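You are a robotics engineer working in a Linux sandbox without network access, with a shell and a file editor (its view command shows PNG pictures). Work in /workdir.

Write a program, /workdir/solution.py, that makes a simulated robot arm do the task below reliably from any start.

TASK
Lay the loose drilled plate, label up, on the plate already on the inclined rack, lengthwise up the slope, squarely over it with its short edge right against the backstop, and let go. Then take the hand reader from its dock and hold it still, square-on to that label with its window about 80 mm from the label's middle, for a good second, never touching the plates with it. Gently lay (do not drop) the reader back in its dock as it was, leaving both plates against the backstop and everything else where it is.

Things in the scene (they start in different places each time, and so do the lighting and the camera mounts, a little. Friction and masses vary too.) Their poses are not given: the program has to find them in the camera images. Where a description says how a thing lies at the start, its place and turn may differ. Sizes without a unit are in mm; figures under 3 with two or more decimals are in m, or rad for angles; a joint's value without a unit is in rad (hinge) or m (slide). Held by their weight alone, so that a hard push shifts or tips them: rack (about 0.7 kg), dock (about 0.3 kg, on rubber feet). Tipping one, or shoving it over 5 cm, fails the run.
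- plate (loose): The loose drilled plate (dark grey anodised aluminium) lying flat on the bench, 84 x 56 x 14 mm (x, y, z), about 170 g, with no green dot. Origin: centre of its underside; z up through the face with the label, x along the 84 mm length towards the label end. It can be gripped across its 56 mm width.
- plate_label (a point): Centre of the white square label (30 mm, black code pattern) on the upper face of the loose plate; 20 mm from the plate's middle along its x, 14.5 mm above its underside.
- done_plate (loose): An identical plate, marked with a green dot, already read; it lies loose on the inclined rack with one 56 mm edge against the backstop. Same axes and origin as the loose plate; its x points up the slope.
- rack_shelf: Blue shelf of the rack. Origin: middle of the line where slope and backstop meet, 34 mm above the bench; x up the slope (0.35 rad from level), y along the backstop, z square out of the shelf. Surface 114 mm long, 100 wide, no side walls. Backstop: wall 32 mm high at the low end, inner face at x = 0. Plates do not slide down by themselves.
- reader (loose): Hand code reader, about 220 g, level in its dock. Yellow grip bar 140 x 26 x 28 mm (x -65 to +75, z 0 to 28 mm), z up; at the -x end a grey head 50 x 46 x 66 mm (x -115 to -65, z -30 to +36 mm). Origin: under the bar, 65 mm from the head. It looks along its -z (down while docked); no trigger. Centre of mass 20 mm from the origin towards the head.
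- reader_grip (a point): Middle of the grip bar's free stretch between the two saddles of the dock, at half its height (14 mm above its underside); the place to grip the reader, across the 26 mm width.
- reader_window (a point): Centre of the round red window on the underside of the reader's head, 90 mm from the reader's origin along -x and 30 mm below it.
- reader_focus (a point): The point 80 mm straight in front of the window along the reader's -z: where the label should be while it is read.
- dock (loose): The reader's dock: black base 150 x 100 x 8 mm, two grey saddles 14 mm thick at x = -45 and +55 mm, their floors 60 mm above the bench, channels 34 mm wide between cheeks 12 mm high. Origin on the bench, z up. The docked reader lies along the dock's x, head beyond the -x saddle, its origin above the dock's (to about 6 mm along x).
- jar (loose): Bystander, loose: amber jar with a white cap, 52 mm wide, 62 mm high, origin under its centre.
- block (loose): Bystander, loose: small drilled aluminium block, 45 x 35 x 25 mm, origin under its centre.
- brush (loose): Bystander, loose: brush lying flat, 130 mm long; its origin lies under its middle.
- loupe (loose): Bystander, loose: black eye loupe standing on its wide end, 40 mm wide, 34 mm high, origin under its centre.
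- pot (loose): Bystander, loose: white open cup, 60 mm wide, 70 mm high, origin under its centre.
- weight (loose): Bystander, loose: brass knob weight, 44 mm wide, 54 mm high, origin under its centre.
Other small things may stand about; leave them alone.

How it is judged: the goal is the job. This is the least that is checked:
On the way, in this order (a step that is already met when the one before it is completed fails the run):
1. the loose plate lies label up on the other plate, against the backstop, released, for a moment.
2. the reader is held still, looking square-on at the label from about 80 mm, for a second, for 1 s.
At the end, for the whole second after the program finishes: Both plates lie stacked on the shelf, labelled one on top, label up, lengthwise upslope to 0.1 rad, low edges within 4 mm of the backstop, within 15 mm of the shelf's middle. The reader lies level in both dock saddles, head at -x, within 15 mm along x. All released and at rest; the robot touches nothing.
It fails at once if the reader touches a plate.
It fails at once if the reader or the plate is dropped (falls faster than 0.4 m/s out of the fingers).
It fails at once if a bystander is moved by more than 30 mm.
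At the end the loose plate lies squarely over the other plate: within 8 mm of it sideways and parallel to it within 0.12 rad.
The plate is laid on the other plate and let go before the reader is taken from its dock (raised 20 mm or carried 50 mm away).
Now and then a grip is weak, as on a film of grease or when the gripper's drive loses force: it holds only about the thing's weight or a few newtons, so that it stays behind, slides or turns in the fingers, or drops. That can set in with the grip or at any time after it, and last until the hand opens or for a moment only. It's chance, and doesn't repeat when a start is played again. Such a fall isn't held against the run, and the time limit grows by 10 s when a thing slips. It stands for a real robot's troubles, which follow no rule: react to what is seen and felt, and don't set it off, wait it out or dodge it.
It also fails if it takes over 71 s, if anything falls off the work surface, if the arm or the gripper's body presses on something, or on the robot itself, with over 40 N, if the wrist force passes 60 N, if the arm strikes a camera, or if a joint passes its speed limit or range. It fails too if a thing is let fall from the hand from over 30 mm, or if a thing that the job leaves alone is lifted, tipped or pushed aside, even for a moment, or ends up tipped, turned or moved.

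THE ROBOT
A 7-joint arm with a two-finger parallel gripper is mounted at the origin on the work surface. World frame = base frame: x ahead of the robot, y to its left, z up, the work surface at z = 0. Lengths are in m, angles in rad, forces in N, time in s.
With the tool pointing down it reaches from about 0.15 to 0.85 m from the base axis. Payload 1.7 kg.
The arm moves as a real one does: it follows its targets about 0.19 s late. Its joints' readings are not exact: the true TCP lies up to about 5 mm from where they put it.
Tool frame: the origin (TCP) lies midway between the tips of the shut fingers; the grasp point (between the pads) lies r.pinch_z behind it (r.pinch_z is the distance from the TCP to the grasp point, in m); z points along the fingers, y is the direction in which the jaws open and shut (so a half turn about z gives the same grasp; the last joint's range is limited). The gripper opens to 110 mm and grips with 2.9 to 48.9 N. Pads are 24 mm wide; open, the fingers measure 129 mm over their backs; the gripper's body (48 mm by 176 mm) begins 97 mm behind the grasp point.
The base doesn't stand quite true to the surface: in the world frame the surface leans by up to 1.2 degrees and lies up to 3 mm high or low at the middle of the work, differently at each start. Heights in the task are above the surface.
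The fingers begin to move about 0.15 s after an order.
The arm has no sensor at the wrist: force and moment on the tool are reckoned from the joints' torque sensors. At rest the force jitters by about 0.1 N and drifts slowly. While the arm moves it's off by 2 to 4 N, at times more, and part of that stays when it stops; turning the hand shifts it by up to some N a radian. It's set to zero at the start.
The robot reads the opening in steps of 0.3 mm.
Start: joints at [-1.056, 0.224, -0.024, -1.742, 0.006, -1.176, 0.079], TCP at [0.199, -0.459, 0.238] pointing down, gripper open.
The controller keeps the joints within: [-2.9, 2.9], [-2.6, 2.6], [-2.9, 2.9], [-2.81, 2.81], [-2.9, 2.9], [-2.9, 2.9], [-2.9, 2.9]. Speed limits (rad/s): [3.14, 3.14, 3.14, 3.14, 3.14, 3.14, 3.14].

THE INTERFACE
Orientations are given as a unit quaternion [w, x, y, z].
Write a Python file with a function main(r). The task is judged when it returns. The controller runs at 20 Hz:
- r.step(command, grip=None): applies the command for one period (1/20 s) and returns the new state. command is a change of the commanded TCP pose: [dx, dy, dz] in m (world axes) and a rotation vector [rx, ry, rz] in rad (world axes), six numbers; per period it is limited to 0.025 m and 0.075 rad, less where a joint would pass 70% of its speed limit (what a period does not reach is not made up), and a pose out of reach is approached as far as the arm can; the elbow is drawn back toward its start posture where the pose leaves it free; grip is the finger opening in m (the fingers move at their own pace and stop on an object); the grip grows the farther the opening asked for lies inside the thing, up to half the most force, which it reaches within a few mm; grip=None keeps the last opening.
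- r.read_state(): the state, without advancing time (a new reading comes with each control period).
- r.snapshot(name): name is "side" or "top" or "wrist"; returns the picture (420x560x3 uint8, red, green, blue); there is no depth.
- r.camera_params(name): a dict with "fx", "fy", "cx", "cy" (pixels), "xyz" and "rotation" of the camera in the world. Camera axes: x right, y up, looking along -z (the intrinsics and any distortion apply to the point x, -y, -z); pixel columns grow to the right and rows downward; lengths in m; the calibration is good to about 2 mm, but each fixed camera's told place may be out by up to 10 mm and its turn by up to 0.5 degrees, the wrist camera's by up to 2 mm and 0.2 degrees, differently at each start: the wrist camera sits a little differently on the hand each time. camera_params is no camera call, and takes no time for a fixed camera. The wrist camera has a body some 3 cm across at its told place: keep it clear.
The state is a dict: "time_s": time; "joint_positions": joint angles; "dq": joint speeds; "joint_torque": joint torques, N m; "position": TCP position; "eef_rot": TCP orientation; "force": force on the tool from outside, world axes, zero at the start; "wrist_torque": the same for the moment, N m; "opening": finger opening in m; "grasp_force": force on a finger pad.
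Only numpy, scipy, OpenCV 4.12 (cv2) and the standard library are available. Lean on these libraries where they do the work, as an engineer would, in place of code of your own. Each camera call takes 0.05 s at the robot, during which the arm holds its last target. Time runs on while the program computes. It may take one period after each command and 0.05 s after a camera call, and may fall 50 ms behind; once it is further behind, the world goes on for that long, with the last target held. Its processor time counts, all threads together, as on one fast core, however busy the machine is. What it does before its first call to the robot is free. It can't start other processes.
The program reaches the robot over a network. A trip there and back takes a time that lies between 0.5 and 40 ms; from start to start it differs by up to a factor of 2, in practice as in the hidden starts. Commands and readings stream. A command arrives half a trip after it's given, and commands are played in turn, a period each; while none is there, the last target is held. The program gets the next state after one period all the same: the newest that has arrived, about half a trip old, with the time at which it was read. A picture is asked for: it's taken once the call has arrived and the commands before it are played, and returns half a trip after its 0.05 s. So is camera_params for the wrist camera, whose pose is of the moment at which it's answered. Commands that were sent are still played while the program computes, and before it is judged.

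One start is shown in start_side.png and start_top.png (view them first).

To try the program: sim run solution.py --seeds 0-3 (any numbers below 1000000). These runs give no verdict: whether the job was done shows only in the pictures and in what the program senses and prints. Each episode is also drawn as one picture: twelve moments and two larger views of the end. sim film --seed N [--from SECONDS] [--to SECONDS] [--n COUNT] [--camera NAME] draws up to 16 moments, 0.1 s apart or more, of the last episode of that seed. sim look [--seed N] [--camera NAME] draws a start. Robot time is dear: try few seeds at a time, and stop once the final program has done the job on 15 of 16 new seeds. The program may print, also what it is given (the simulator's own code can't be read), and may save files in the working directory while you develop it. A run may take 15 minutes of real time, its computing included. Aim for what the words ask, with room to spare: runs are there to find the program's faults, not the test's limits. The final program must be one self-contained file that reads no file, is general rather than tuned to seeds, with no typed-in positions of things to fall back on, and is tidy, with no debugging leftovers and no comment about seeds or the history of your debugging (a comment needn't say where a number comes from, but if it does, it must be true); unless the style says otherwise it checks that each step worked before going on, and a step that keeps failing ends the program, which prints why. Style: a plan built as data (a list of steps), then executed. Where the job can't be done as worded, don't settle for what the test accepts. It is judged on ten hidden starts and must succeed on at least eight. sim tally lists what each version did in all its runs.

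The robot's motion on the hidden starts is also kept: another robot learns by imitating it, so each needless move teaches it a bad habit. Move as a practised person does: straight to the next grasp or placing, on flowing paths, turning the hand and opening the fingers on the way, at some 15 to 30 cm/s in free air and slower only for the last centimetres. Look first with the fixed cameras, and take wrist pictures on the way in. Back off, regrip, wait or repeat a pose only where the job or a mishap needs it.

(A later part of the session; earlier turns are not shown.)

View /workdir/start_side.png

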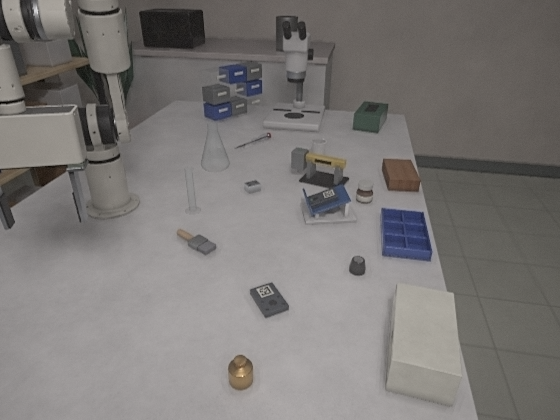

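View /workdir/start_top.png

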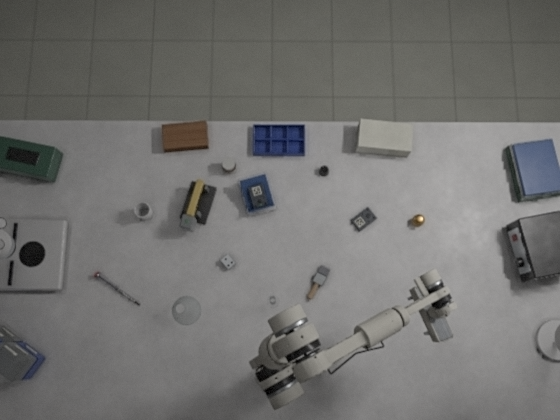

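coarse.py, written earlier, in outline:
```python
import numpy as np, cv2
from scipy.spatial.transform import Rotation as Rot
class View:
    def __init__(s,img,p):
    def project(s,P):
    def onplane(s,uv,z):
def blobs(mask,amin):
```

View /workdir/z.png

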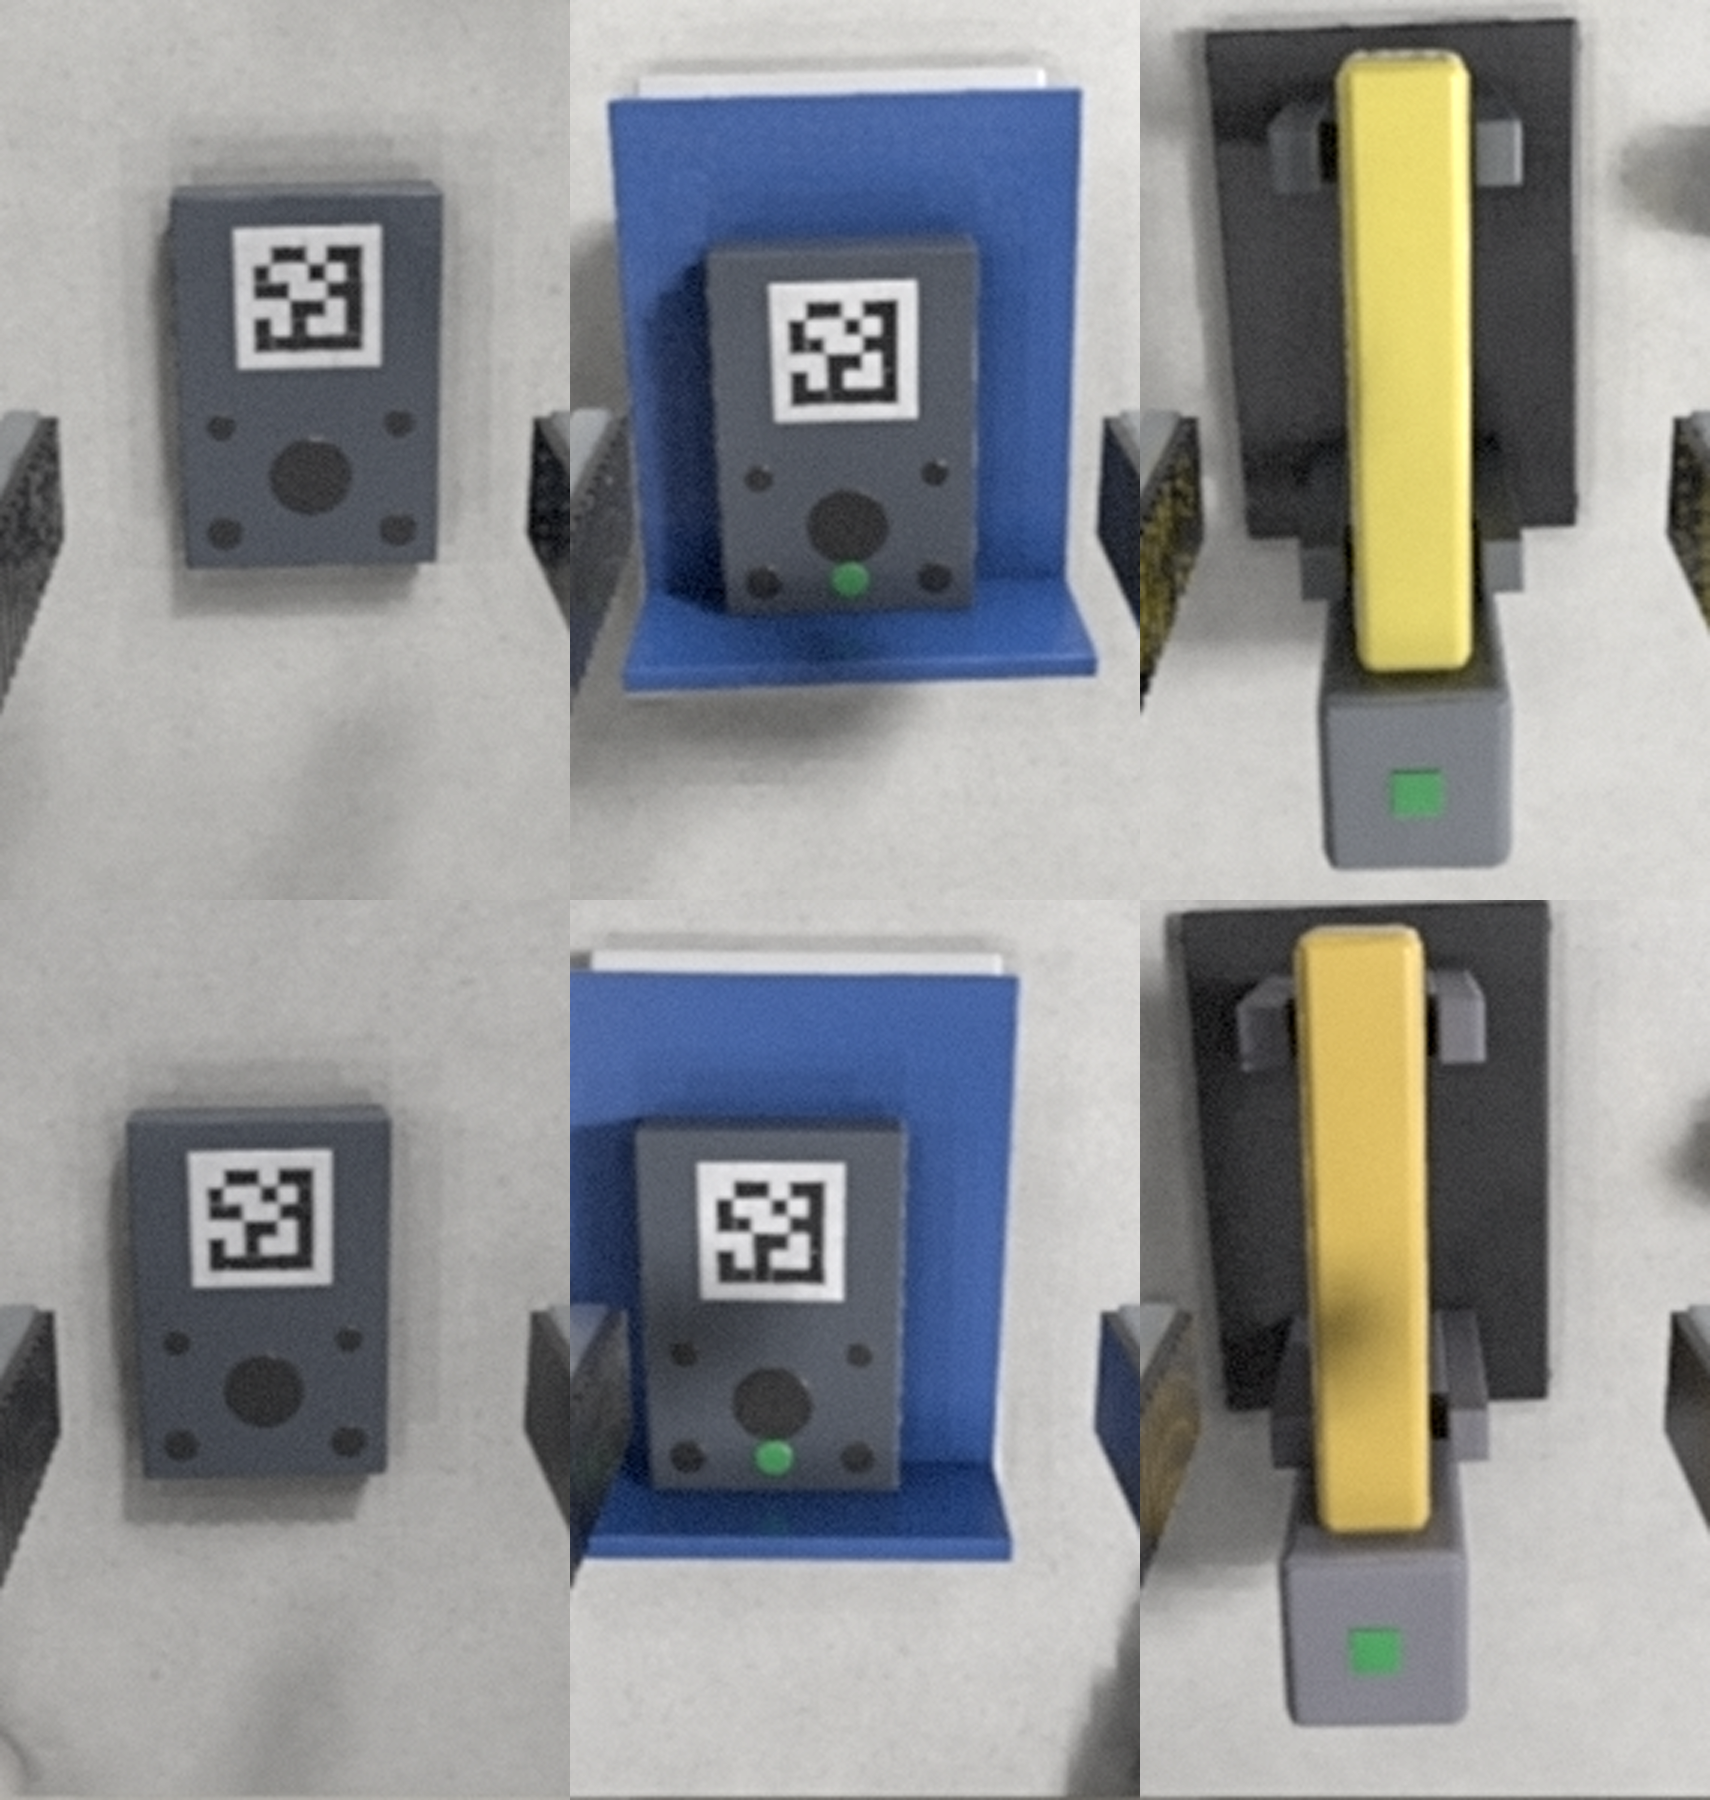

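```bash
cd /workdir; cat > v3.py <<'E'
import pickle,cv2,numpy as np
from coarse import *
out=[]
for k,i in enumerate((84575311,81635124)):
    d=pickle.load(open('data/p1_%d.pkl'%i,'rb'))
    P={p[0]:p for p in d['pics']}
    for t in ('dark_lo','blue_lo'):
        v=View(P[t][1],P[t][3]); g=v.img.mean(2).astype(np.float32)
        G=cv2.resize(g,None,fx=4,fy=4,interpolation=cv2.INTER_CUBIC)
        cs,_=cv2.findContours((G>112).astype(np.uint8),cv2.RETR_LIST,cv2.CHAIN_APPROX_NONE)
        for c in cs:
            a=cv2.contourArea(c)/16
            q=cv2.approxPolyDP(c,20,True)
            if 1800<a<2800 and len(q)==4 and abs(q[:,0,0].mean()/4-280)<40:
                q=(q[:,0]+.5)/4-.5; c=(c[:,0]+.5)/4-.5
                q=q[np.argsort(np.arctan2(*(q-q.mean(0)).T[::-1]))]  # TL TR BR BL
                L=[]
                for a,b in zip(q,np.roll(q,-1,0)):
                    u=(b-a)/np.linalg.norm(b-a); s=(c-a)@u; n=(c-a)@[-u[1],u[0]]
                    l=cv2.fitLine(c[(s>4)&(s<np.linalg.norm(b-a)-4)&(abs(n)<2)].astype(np.float32),cv2.DIST_L2,0,.01,.01).ravel()
                    L.append(np.cross([l[2],l[3],1],[l[2]+l[0],l[3]+l[1],1]))
                q=np.array([np.cross(L[j-1],L[j]) for j in range(4)]); q=q[:,:2]/q[:,2:]
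                O=np.array([[35,15,14.5],[35,-15,14.5],[5,-15,14.5],[5,15,14.5]])/1000
                K=np.array([[v.f,0,v.c[0]],[0,v.f,v.c[1]],[0,0,1]])
                _,rv,tv=cv2.solvePnP(O,q,K,None,flags=cv2.SOLVEPNP_SQPNP)
                R=v.R@cv2.Rodrigues(rv)[0]; p=v.p+v.R@tv.ravel()
                print(t,p.round(4),Rot.from_matrix(R).as_euler('ZYX').round(3))
                X,Y=np.meshgrid(np.arange(50,-50,-.125),np.arange(32,-32,-.125),indexing='ij')
                uv=v.project(np.stack([X,Y,14+0*X],-1)/1000@R.T+p).astype(np.float32)
                w=cv2.remap(v.img,uv[...,0],uv[...,1],cv2.INTER_CUBIC); out.append(w)
                gg=cv2.GaussianBlur(w.mean(2),(0,0),3); bg=cv2.medianBlur(gg.astype(np.uint8),201)
                for px in blobs(gg<bg*.8,500):
                    m=px.mean(0); print('   ',round(50-m[1]/8,2),round(32-m[0]/8,2),round((len(px)/np.pi)**.5/8,2))
cv2.imwrite('z.png',np.clip(np.hstack(out)[...,::-1]*1.4,0,255).astype(np.uint8))
E
python3 v3.py
```

View /workdir/z.png

```text
dark_lo [0.5438 0.2023 0.0026] [-1.093  0.039  0.009]
    34.85 -5.82 12.67
    29.08 3.83 2.34
    22.55 -8.35 4.59
    25.21 -1.92 1.82
    22.54 7.87 3.02
    13.08 -0.4 4.81
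    12.13 9.45 2.07
    -8.44 -19.03 2.8
    -8.52 19.18 2.7
    -20.42 0.14 8.61
    -33.23 19.23 3.67
    -33.35 -18.94 3.75
    -37.9 -24.78 3.54
    -38.2 25.43 3.41
blue_lo [ 0.5408 -0.3293  0.0499] [-0.329 -0.347  0.018]
    33.81 29.46 4.37
    28.78 4.04 2.36
    16.71 -2.58 7.04
    25.11 -1.71 1.65
    22.52 8.19 2.92
    19.52 28.95 1.81
    -8.25 -18.5 2.7
    -8.34 18.92 2.67
    -19.66 0.23 8.32
    -30.62 29.71 5.32
    -33.42 -18.68 3.84
    -33.61 18.75 3.39
dark_lo [ 0.4775  0.3717 -0.0043] [-1.205  0.003  0.023]
    36.27 -5.64 13.19
    29.02 4.02 2.37
    16.77 -2.83 7.11
    25.22 -1.78 1.81
    22.51 8.03 2.98
    -8.77 19.33 2.75
    -8.82 -19.03 2.68
    -20.96 0.09 8.68
    -34.01 19.26 3.76
    -33.99 -19.15 3.86
    -39.09 25.71 2.97
    -39.12 -25.45 3.29
blue_lo [ 0.5313 -0.0267  0.0493] [ 0.077 -0.402 -0.048]
    42.01 7.34 7.92
    28.83 3.99 2.37
    16.75 -2.35 6.91
    25.14 -1.63 1.62
    22.48 8.27 2.88
    -19.02 30.02 6.71
    -8.01 -18.14 2.56
    -8.65 19.71 2.84
    -20.25 0.68 8.07
    -33.39 -17.89 3.22
    -34.19 19.69 3.41
    -35.98 -29.79 2.4
    -43.28 -3.81 2.46
    -43.44 7.03 2.15
```

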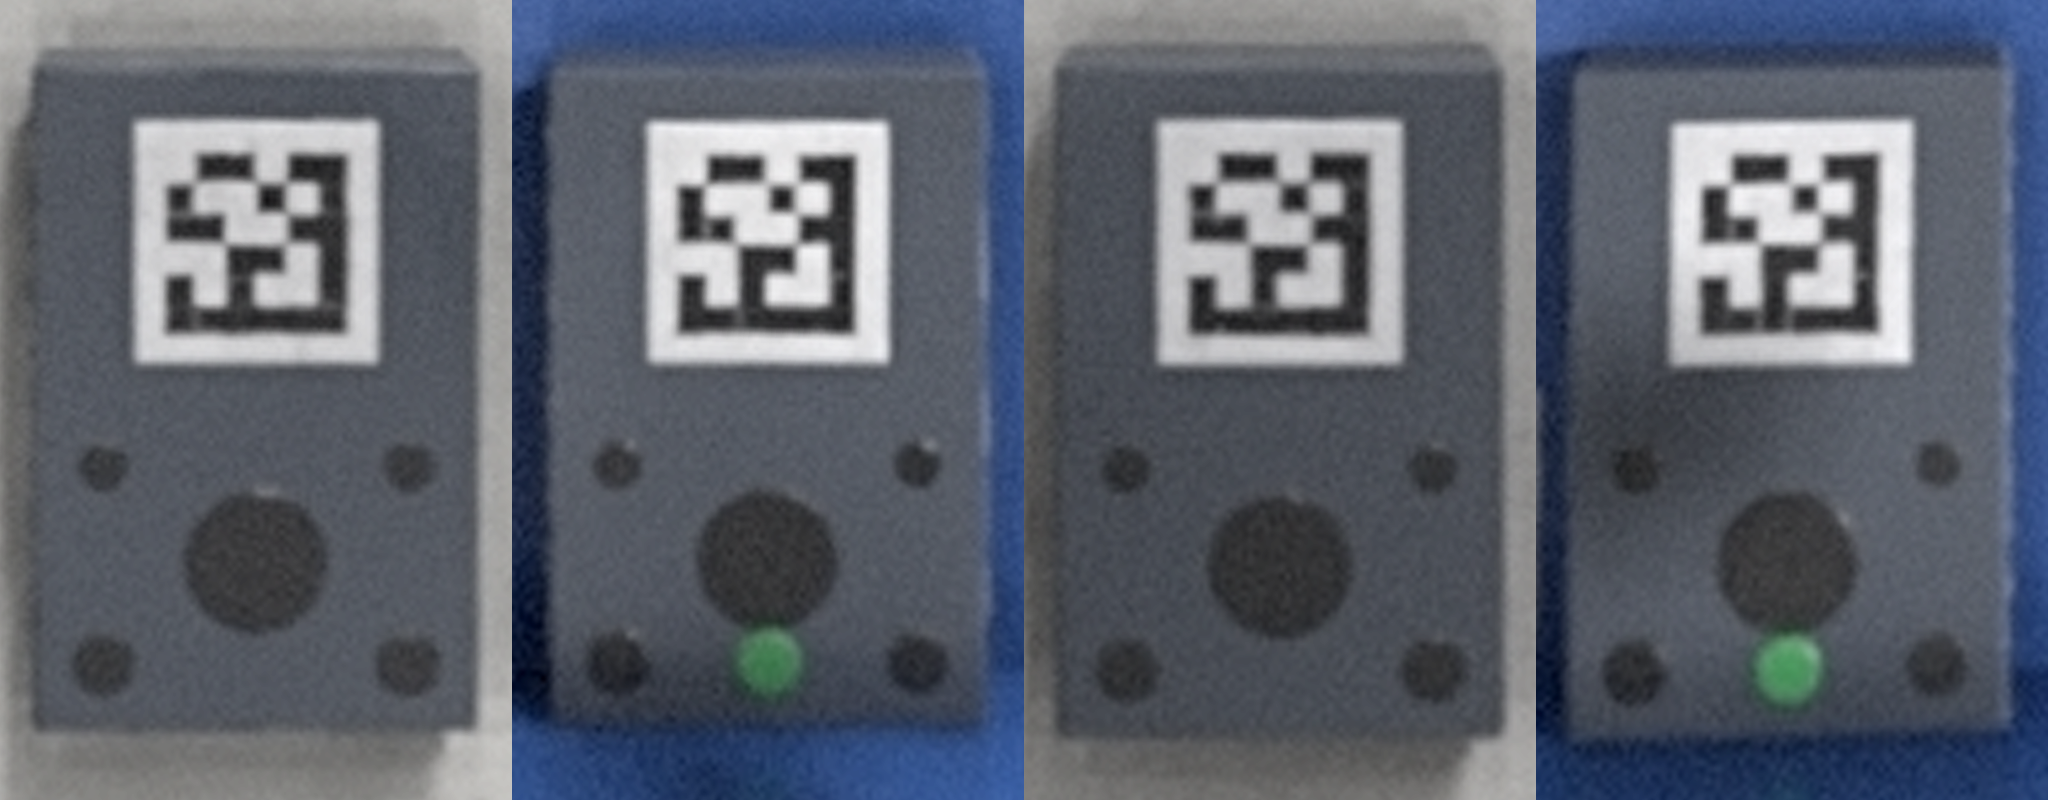

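```bash
cd /workdir; cat > vis.py <<'E'
import itertools
from collections import namedtuple
from dataclasses import dataclass, field

import cv2
import numpy as np
from scipy.optimize import least_squares
from scipy.spatial.transform import Rotation

MM = 1e-3
SLOPE = 0.35


# ---------------------------------------------------------------- poses (4x4 matrices)

def pose(xyz=(0, 0, 0), rotvec=(0, 0, 0)):
    T = np.eye(4)
    T[:3, :3] = cv2.Rodrigues(np.asarray(rotvec, float))[0]
    T[:3, 3] = xyz
    return T


def pose_from_quat(xyz, wxyz):
    return pose(xyz, Rotation.from_quat(wxyz, scalar_first=True).as_rotvec())


def shift(x=0.0, y=0.0, z=0.0):
    """A translation given in mm."""
    return pose(np.array([x, y, z]) * MM)


def turn(roll=0.0, pitch=0.0, yaw=0.0):
    return pose(rotvec=(roll, pitch, yaw))


def inv(T):
    return np.linalg.inv(T)


def apply(T, points):
    return points @ T[:3, :3].T + T[:3, 3]


def rotvec_of(T):
    return Rotation.from_matrix(T[:3, :3]).as_rotvec()


def offset(A, B):
    """Pose B as seen from A: translation in mm, rotation vector in rad."""
    D = inv(A) @ B
    return D[:3, 3] / MM, rotvec_of(D)


def yaw_of(T):
    return np.arctan2(T[1, 0], T[0, 0])


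def unit(v):
    return v / (np.linalg.norm(v, axis=-1, keepdims=True) + 1e-12)


# ---------------------------------------------------------------- edge models

BRIGHT = np.array([1, 1, 1]) / 3
BLUE = np.array([-1, 0, 0.6])
YELLOW = np.array([0.6, 0.5, -1.0])
GREEN = np.array([-0.8, 1.2, -0.4])

# One row per edge sample. An edge shows when exactly one of its two faces looks at the camera;
# `colour` weighs red, green and blue so that the inside of the edge is the higher side.
Edges = namedtuple("Edges", "point along out face_a face_b radius colour")
Part = namedtuple("Part", "edges solid")


def edges(point, along, out, face_a, face_b, radius, colour):
    vectors = [np.broadcast_to(np.asarray(v, float), point.shape) for v in (along, out, face_a, face_b)]
    return Edges(point * MM, *vectors, np.full(len(point), radius * MM), np.broadcast_to(colour, point.shape))


def join(items):
    return Edges(*map(np.concatenate, zip(*items)))


def spaced(a, b, gap):
    n = max(2, int((b - a) / gap))
    return a + (np.arange(n) + 1.0) / (n + 1) * (b - a)


def box(lo, hi, colour, radius=0.0, gap=6.0, skip=()):
    """The outline of a rounded box (mm). `skip` lists faces (axis, sign) whose edges are left out."""
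    core = {-1: np.add(lo, radius), 1: np.subtract(hi, radius)}
    axes, found = np.eye(3), []
    for k, sa, sb in itertools.product(range(3), (-1, 1), (-1, 1)):
        a, b = (k + 1) % 3, (k + 2) % 3
        if (a, sa) in skip or (b, sb) in skip or hi[k] - lo[k] < 10:
            continue
        s = spaced(core[-1][k], core[1][k], gap)
        points = np.outer(s, axes[k]) + core[sa][a] * axes[a] + core[sb][b] * axes[b]
        found.append(edges(points, axes[k], sa * axes[a] + sb * axes[b], sa * axes[a], sb * axes[b], radius, colour))
    return Part(join(found), (np.multiply(lo, MM), np.multiply(hi, MM)))


def square(centre, side, colour, gap=3.0):
    """A square mark on an upward face."""
    s, found = spaced(-side / 2, side / 2, gap), []
    for out in np.array([(1, 0, 0), (0, 1, 0), (-1, 0, 0), (0, -1, 0)]):
        along = np.cross((0, 0, 1), out)
        found.append(edges(centre + out * side / 2 + np.outer(s, along), along, out, (0, 0, 1), (0, 0, 0), 0, colour))
    return Part(join(found), None)


def disc(centre, radius, colour, count):
    """A round mark on an upward face."""
    a = np.arange(count) * 2 * np.pi / count
    out = np.stack([np.cos(a), np.sin(a), 0 * a], 1)
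    return Part(edges(centre + radius * out, np.cross((0, 0, 1), out), out, (0, 0, 1), (0, 0, 0), 0, colour), None)


PLATE_FACE = [square((20, 0, 14.5), 30, BRIGHT), disc((-20, 0, 14.2), 9, -BRIGHT, 16)] + [
    disc((x, y, 14.2), radius, -BRIGHT, 8) for x, radius in ((-8, 3), (-33, 4)) for y in (-19, 19)]
PLATE = PLATE_FACE + [box((-42, -28, 0), (42, 28, 14), -BRIGHT, 0.5)]
SHELF = [box((0, -50, -5), (114, 50, 0), BLUE, skip=[(0, -1)]),
         box((-6, -50, -5), (0, 50, 32), BLUE, skip=[(2, -1)])]
READER = [box((-65, -13, 0), (75, 13, 28), YELLOW, 4, gap=5),
          box((-115, -23, -30), (-65, 23, 36), -BRIGHT, 4, skip=[(0, 1)]),
          square((-90, 0, 36.5), 12, GREEN)]
DOCK = [box((-75, -50, 0), (75, 50, 8), -BRIGHT, 0.5, gap=8)]


def solids(model, T):
    return [(T, *part.solid) for part in model if part.solid]


def blocked(eye, points, solid):
    """Which of the sight lines from the eye to the points pass through a box."""
    T, lo, hi = solid
    back = inv(T)
    start = apply(back, eye)
    ray = apply(back, points) - start + 1e-12
    t0, t1 = (lo - start) / ray, (hi - start) / ray
    enter, leave = np.minimum(t0, t1).max(1), np.maximum(t0, t1).min(1)
    return (enter < leave) & (enter < 0.995) & (leave > 0)


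# ---------------------------------------------------------------- pictures

Fit = namedtuple("Fit", "pose support count")


class Picture:
    """An image with its camera. `camera` has x right, y down and z ahead."""

    def __init__(self, image, params, camera, occluders=()):
        self.rgb = cv2.GaussianBlur(image.astype(np.float32), (0, 0), 0.7)
        self.focal = np.array([params["fx"], params["fy"]])
        self.centre = np.array([params["cx"], params["cy"]])
        self.camera = camera
        self.eye = camera[:3, 3]
        self.occluders = list(occluders)

    def project(self, points):
        q = (points - self.eye) @ self.camera[:3, :3]
        return q[..., :2] / q[..., 2:] * self.focal + self.centre

    def on_plane(self, pixels, z):
        flat = (np.asarray(pixels, float) - self.centre) / self.focal
        ray = np.concatenate([flat, np.ones_like(flat[..., :1])], -1) @ self.camera[:3, :3].T
        return self.eye + ray * (z - self.eye[2]) / ray[..., 2:]

    def sample(self, pixels, colour):
        """Weighted colour at pixels shaped (edge, position, 2)."""
        rgb = cv2.remap(self.rgb, pixels.astype(np.float32), None, cv2.INTER_LINEAR, borderMode=cv2.BORDER_REPLICATE)
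        return (rgb @ colour[:, :, None].astype(np.float32))[..., 0]

    def outline(self, model, T, others=()):
        """The model's edge samples in sight: model points, pixels, outward image normals, colours."""
        eye, here, shown = apply(inv(T), self.eye), np.eye(4), []
        for part in model:
            e = part.edges
            to_eye = eye - e.point
            keep = ((e.face_a * to_eye).sum(1) > 0) != ((e.face_b * to_eye).sum(1) > 0)
            for other in model:
                if other.solid and other is not part and part.solid:
                    keep &= ~blocked(eye, e.point, (here, *other.solid))
            shown.append(Edges(*(column[keep] for column in e)))
        e = join(shown)
        side = unit(np.cross(e.along, eye - e.point))
        side *= np.sign((side * e.out).sum(1))[:, None]
        points = e.point + side * e.radius[:, None]
        world = apply(T, points)
        pixels = self.project(world)
        tangent = unit(self.project(apply(T, points + e.along * MM)) - pixels)
        normals = tangent[:, ::-1] * (1, -1)
        normals *= np.sign((normals * (self.project(apply(T, points + side * MM)) - pixels)).sum(1))[:, None]
        keep = ((pixels > 4) & (pixels < np.array(self.rgb.shape[1::-1]) - 5)).all(1)
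        keep &= (world - self.eye) @ self.camera[:3, 2] > 0.03
        for solid in [*self.occluders, *others]:
            keep &= ~blocked(self.eye, world, solid)
        return points[keep], pixels[keep], normals[keep], e.colour[keep]

    def nearest_edges(self, pixels, normals, colour, reach):
        """Distance along each normal to the best matching edge, and that edge's contrast per pixel."""
        s = np.arange(-reach - 2.0, reach + 3.0)
        profile = self.sample(pixels[:, None] + s[:, None] * normals[:, None], colour)
        fall = (profile[:, :-2] - profile[:, 2:]) / 2
        peak = (fall[:, 1:-1] >= fall[:, :-2]) & (fall[:, 1:-1] >= fall[:, 2:])
        k = np.argmax(peak * fall[:, 1:-1] / (1 + (s[2:-2] / reach) ** 2), 1)
        rows = np.arange(len(k))
        a, b, c = fall[rows, k], fall[rows, k + 1], fall[rows, k + 2]
        return s[k + 2] + np.clip((c - a) / (2 * np.maximum(2 * b - a - c, 1e-6)), -1, 1), b * peak[rows, k]

    def fit(self, model, guess, spread, others=(), reaches=(5, 3, 2), prior=None):
        """Pull the model onto the picture's edges. `spread` is the doubt in the prior pose (mm, rad)."""
        T, prior = guess, guess if prior is None else prior
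        spread = np.asarray(spread, float)
        for reach in reaches:
            points, pixels, normals, colour = self.outline(model, T, others)
            if len(points) < 15:
                return Fit(guess, 0.0, len(points))
            distance, contrast = self.nearest_edges(pixels, normals, colour, reach)
            weight = np.sqrt(np.clip((contrast - 1.5) / 10, 0, 1)) / 0.6
            nudges = np.diag([MM] * 3 + [0.001] * 3)
            moved = np.stack([apply(T @ pose(n[:3], n[3:]), points) for n in nudges])
            slope = ((self.project(moved) - pixels) * normals).sum(2).T * [1, 1, 1, 1000, 1000, 1000]
            A, b = slope * spread * weight[:, None], distance * weight
            start, soft = np.concatenate(offset(prior, T)) / spread, (reach / 2) ** 2

            def loss(z):
                rho = np.stack([soft * np.log1p(z / soft), 1 / (1 + z / soft), 0 * z])
                rho[:, :6] = z[:6], np.ones(6), np.zeros(6)
                return rho

            J, target = np.vstack([np.eye(6), A]), np.r_[-start, b]
            x = least_squares(lambda x: J @ x - target, np.zeros(6), lambda x: J.copy(), loss=loss,
                              max_nfev=8, ftol=1e-3).x * spread
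            T = T @ pose(x[:3] * MM, x[3:])
        good = (np.abs(distance - slope @ x) < 0.9) & (contrast > 2)
        self.dbg = (points, distance - slope @ x, contrast)
        return Fit(T, good.mean(), len(points))

    def search(self, model, poses, reach, stride=1.0, width=1.5, others=()):
        """The best of the poses, each also slid sideways by up to `reach` pixels. Returns (score, pose)."""
        steps = np.arange(-reach, reach + 1e-6, stride)
        slides = np.stack(np.meshgrid(steps, steps), -1).reshape(-1, 2)
        best = (-1.0, None)
        for T in poses:
            _, pixels, normals, colour = self.outline(model, T, others)
            if len(pixels) < 15:
                continue
            at, across = pixels[:, None] + slides, width * normals[:, None]
            contrast = self.sample(at - across, colour) - self.sample(at + across, colour)
            score = np.tanh(contrast / 25).mean(0)
            k = score.argmax()
            if score[k] > best[0]:
                found = T.copy()
                found[:3, 3] = self.on_plane(self.project(T[:3, 3]) + slides[k], T[2, 3])
                best = (score[k], found)
        return best


def camera_pose(params):
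    return pose_from_quat(params["xyz"], params["rotation"]) @ turn(roll=np.pi)
E
cat > t1.py <<'E'
import pickle,time
from vis import *
np.set_printoptions(precision=3,suppress=True,linewidth=200)
def draw(pic,items,k=3):
    im=cv2.resize(np.clip(pic.rgb*1.3,0,255).astype(np.uint8),None,fx=k,fy=k,interpolation=cv2.INTER_CUBIC)
    for m,T,o in items:
        _,px,n,_=pic.outline(m,T,o)
        for p in px: cv2.circle(im,tuple(np.round(((p+.5)*k-.5)*8).astype(int)),10,(255,0,0),-1,cv2.LINE_AA,3)
    return im
def show(T): return np.r_[T[:3,3]*1000,Rotation.from_matrix(T[:3,:3]).as_euler('ZYX')]
if __name__=='__main__':
  G={84575311:dict(dark=(.5438,.2023,-1.093),blue=(.5408,-.3293,-.329),yel=(.68,-.03,.138)),81635124:dict(dark=(.4775,.3717,-1.205),blue=(.5313,-.0267,.077),yel=(.522,-.41,-.258))}
  rows=[]
  for i in G:
    d=pickle.load(open('data/p1_%d.pkl'%i,'rb')); row=[]
    for tag,im,a,b,t0,t1,t2,t3 in d['pics'][1:]:
        nm=tag[:-3]; x,y,w=G[i][nm]; pic=Picture(im,b,camera_pose(b)); t=time.process_time()
        def go(m,T,o=(),reach=24):
            sc,T=pic.search(m,[T],reach,2,2,o); f=pic.fit(m,T,(10,10,10,.02,.02,.1),o)
            print(tag,round(sc,2),show(f.pose),round(f.support,2),f.count,'rms',np.median(abs(pic.dbg[1])).round(2)); it.append((m,f.pose,o)); return f.pose
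        it=[]
        if nm=='dark': go(PLATE,pose((x,y,0),(0,0,w))); go(PLATE_FACE,it[0][1],reach=2)
        if nm=='blue':
            T=go(PLATE_FACE,pose((x,y,.0484),(0,0,w))@turn(pitch=-SLOPE)); S=go(SHELF,T@shift(-42),solids(PLATE,T)); print('     ',offset(S,T))
        if nm=='yel':
            T=go(READER,pose((x,y,.06),(0,0,w))); S=go(DOCK,T@shift(z=-60),solids(READER,T));print('     ',offset(S,T))
        print('   cpu',round(time.process_time()-t,3))
        if tag.endswith('lo'): row.append(draw(pic,it)[330:1230,540:1170])
    rows.append(np.hstack(row))
  cv2.imwrite('z.png',np.vstack(rows)[...,::-1])
E
OMP_NUM_THREADS=1 python3 t1.py
```

View /workdir/z.png

```text
blue_hi 0.81 [ 540.389 -328.896   52.753   -0.329   -0.354    0.005] 0.93 88 rms 0.16
blue_hi 0.85 [ 503.816 -318.16    27.844   -0.326   -0.364    0.005] 0.98 82 rms 0.14
      (array([44.457,  1.591,  9.713]), array([-0.001,  0.01 , -0.002]))
   cpu 0.013
blue_mv 0.75 [ 545.091 -330.668   38.581   -0.33    -0.36     0.009] 0.93 88 rms 0.2
blue_mv 0.85 [ 507.943 -319.782   14.836   -0.325   -0.367    0.002] 0.98 82 rms 0.13
      (array([44.626,  1.572,  8.264]), array([ 0.005,  0.007, -0.004]))
   cpu 0.011
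blue_lo 0.85 [ 540.838 -329.318   49.865   -0.331   -0.353    0.015] 0.93 88 rms 0.14
blue_lo 0.8 [ 502.875 -318.344   29.602   -0.325   -0.358    0.009] 1.0 82 rms 0.14
      (array([44.073,  1.785,  5.151]), array([ 0.004,  0.005, -0.005]))
   cpu 0.01
yel_hi 0.92 [675.684 -29.575  60.89    0.157  -0.027  -0.005] 1.0 102 rms 0.15
yel_hi 0.87 [678.635 -25.891  -2.42    0.18    0.001  -0.004] 0.93 56 rms 0.12
      (array([-3.65 , -3.333, 63.293]), array([-0.002, -0.029, -0.023]))
   cpu 0.011
yel_mv 0.79 [675.225 -29.759  49.666   0.157  -0.03   -0.006] 0.98 102 rms 0.15
yel_mv 0.85 [678.195 -26.049 -13.834   0.183   0.006  -0.004] 0.93 56 rms 0.17
      (array([-3.978, -3.385, 63.463]), array([-0.002, -0.036, -0.026]))
   cpu 0.01
yel_lo 0.9 [675.934 -29.849  62.417   0.158  -0.027  -0.006] 0.9 102 rms 0.16
yel_lo 0.86 [678.194 -26.296  -2.753   0.183   0.017  -0.003] 0.95 56 rms 0.14
      (array([-3.975, -3.307, 65.101]), array([-0.002, -0.044, -0.025]))
   cpu 0.012
dark_hi 0.73 [544.417 203.204   1.828  -1.095   0.037   0.003] 0.83 136 rms 0.35
dark_hi 0.81 [545.232 201.693   8.577  -1.096   0.029   0.005] 0.99 88 rms 0.16
   cpu 0.01
dark_mv 0.72 [544.325 202.253 -16.182  -1.095   0.024   0.006] 0.81 136 rms 0.28
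dark_mv 0.8 [544.792 201.366 -12.708  -1.094   0.016   0.009] 0.92 88 rms 0.12
   cpu 0.011
dark_lo 0.71 [544.342 201.746   4.173  -1.096   0.017   0.014] 0.91 136 rms 0.2
dark_lo 0.82 [544.494 201.323   5.33   -1.095   0.014   0.014] 0.95 88 rms 0.1
   cpu 0.01
yel_hi 0.89 [ 526.502 -406.422   52.166   -0.247   -0.009   -0.005] 0.94 102 rms 0.19
yel_hi 0.86 [ 530.119 -406.07    -8.928   -0.223   -0.01     0.005] 0.95 55 rms 0.09
      (array([-2.841, -0.861, 61.13 ]), array([-0.01 ,  0.001, -0.024]))
   cpu 0.011
yel_mv 0.72 [ 525.956 -406.034   39.649   -0.245   -0.013   -0.002] 0.93 102 rms 0.2
yel_mv 0.87 [ 529.697 -405.791  -21.365   -0.223   -0.02     0.002] 0.95 55 rms 0.07
      (array([-2.366, -0.913, 61.077]), array([-0.005,  0.007, -0.022]))
   cpu 0.01
yel_lo 0.82 [ 525.893 -406.182   53.043   -0.244   -0.023   -0.01 ] 0.88 102 rms 0.24
yel_lo 0.85 [ 529.834 -406.129   -8.126   -0.222   -0.022   -0.002] 0.93 55 rms 0.1
      (array([-2.49 , -1.072, 61.236]), array([-0.008, -0.001, -0.022]))
   cpu 0.01
blue_hi 0.8 [529.672 -25.358  49.704   0.062  -0.362   0.01 ] 0.89 88 rms 0.22
blue_hi 0.9 [491.903 -29.624  26.984   0.071  -0.374   0.004] 0.95 82 rms 0.07
      (array([43.653,  1.594,  7.263]), array([ 0.002,  0.012, -0.009]))
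   cpu 0.01
blue_mv 0.7 [535.088 -25.035  34.059   0.065  -0.371   0.008] 0.97 88 rms 0.17
blue_mv 0.88 [497.024 -29.3    11.8     0.072  -0.381   0.004] 0.95 82 rms 0.08
      (array([43.807,  1.541,  6.414]), array([ 0.001,  0.01 , -0.006]))
   cpu 0.01
blue_lo 0.8 [530.604 -25.461  47.605   0.064  -0.37    0.015] 0.94 88 rms 0.19
blue_lo 0.79 [491.897 -29.803  28.259   0.07   -0.376   0.001] 0.85 82 rms 0.11
      (array([43.301,  1.632,  3.704]), array([ 0.012,  0.006, -0.005]))
   cpu 0.01
dark_hi 0.7 [477.827 373.112  -3.063  -1.204   0.028   0.007] 0.84 136 rms 0.37
dark_hi 0.8 [478.263 371.697   2.257  -1.205   0.02    0.011] 0.92 88 rms 0.2
   cpu 0.01
dark_mv 0.68 [477.242 372.251 -23.843  -1.203   0.024   0.011] 0.84 136 rms 0.33
dark_mv 0.79 [477.497 371.218 -20.8    -1.203   0.011   0.015] 0.99 88 rms 0.14
   cpu 0.01
dark_lo 0.74 [477.706 371.337  -2.178  -1.205   0.01    0.019] 0.93 136 rms 0.22
dark_lo 0.8 [477.89  370.652  -0.653  -1.206   0.      0.023] 0.97 88 rms 0.11
   cpu 0.009
```

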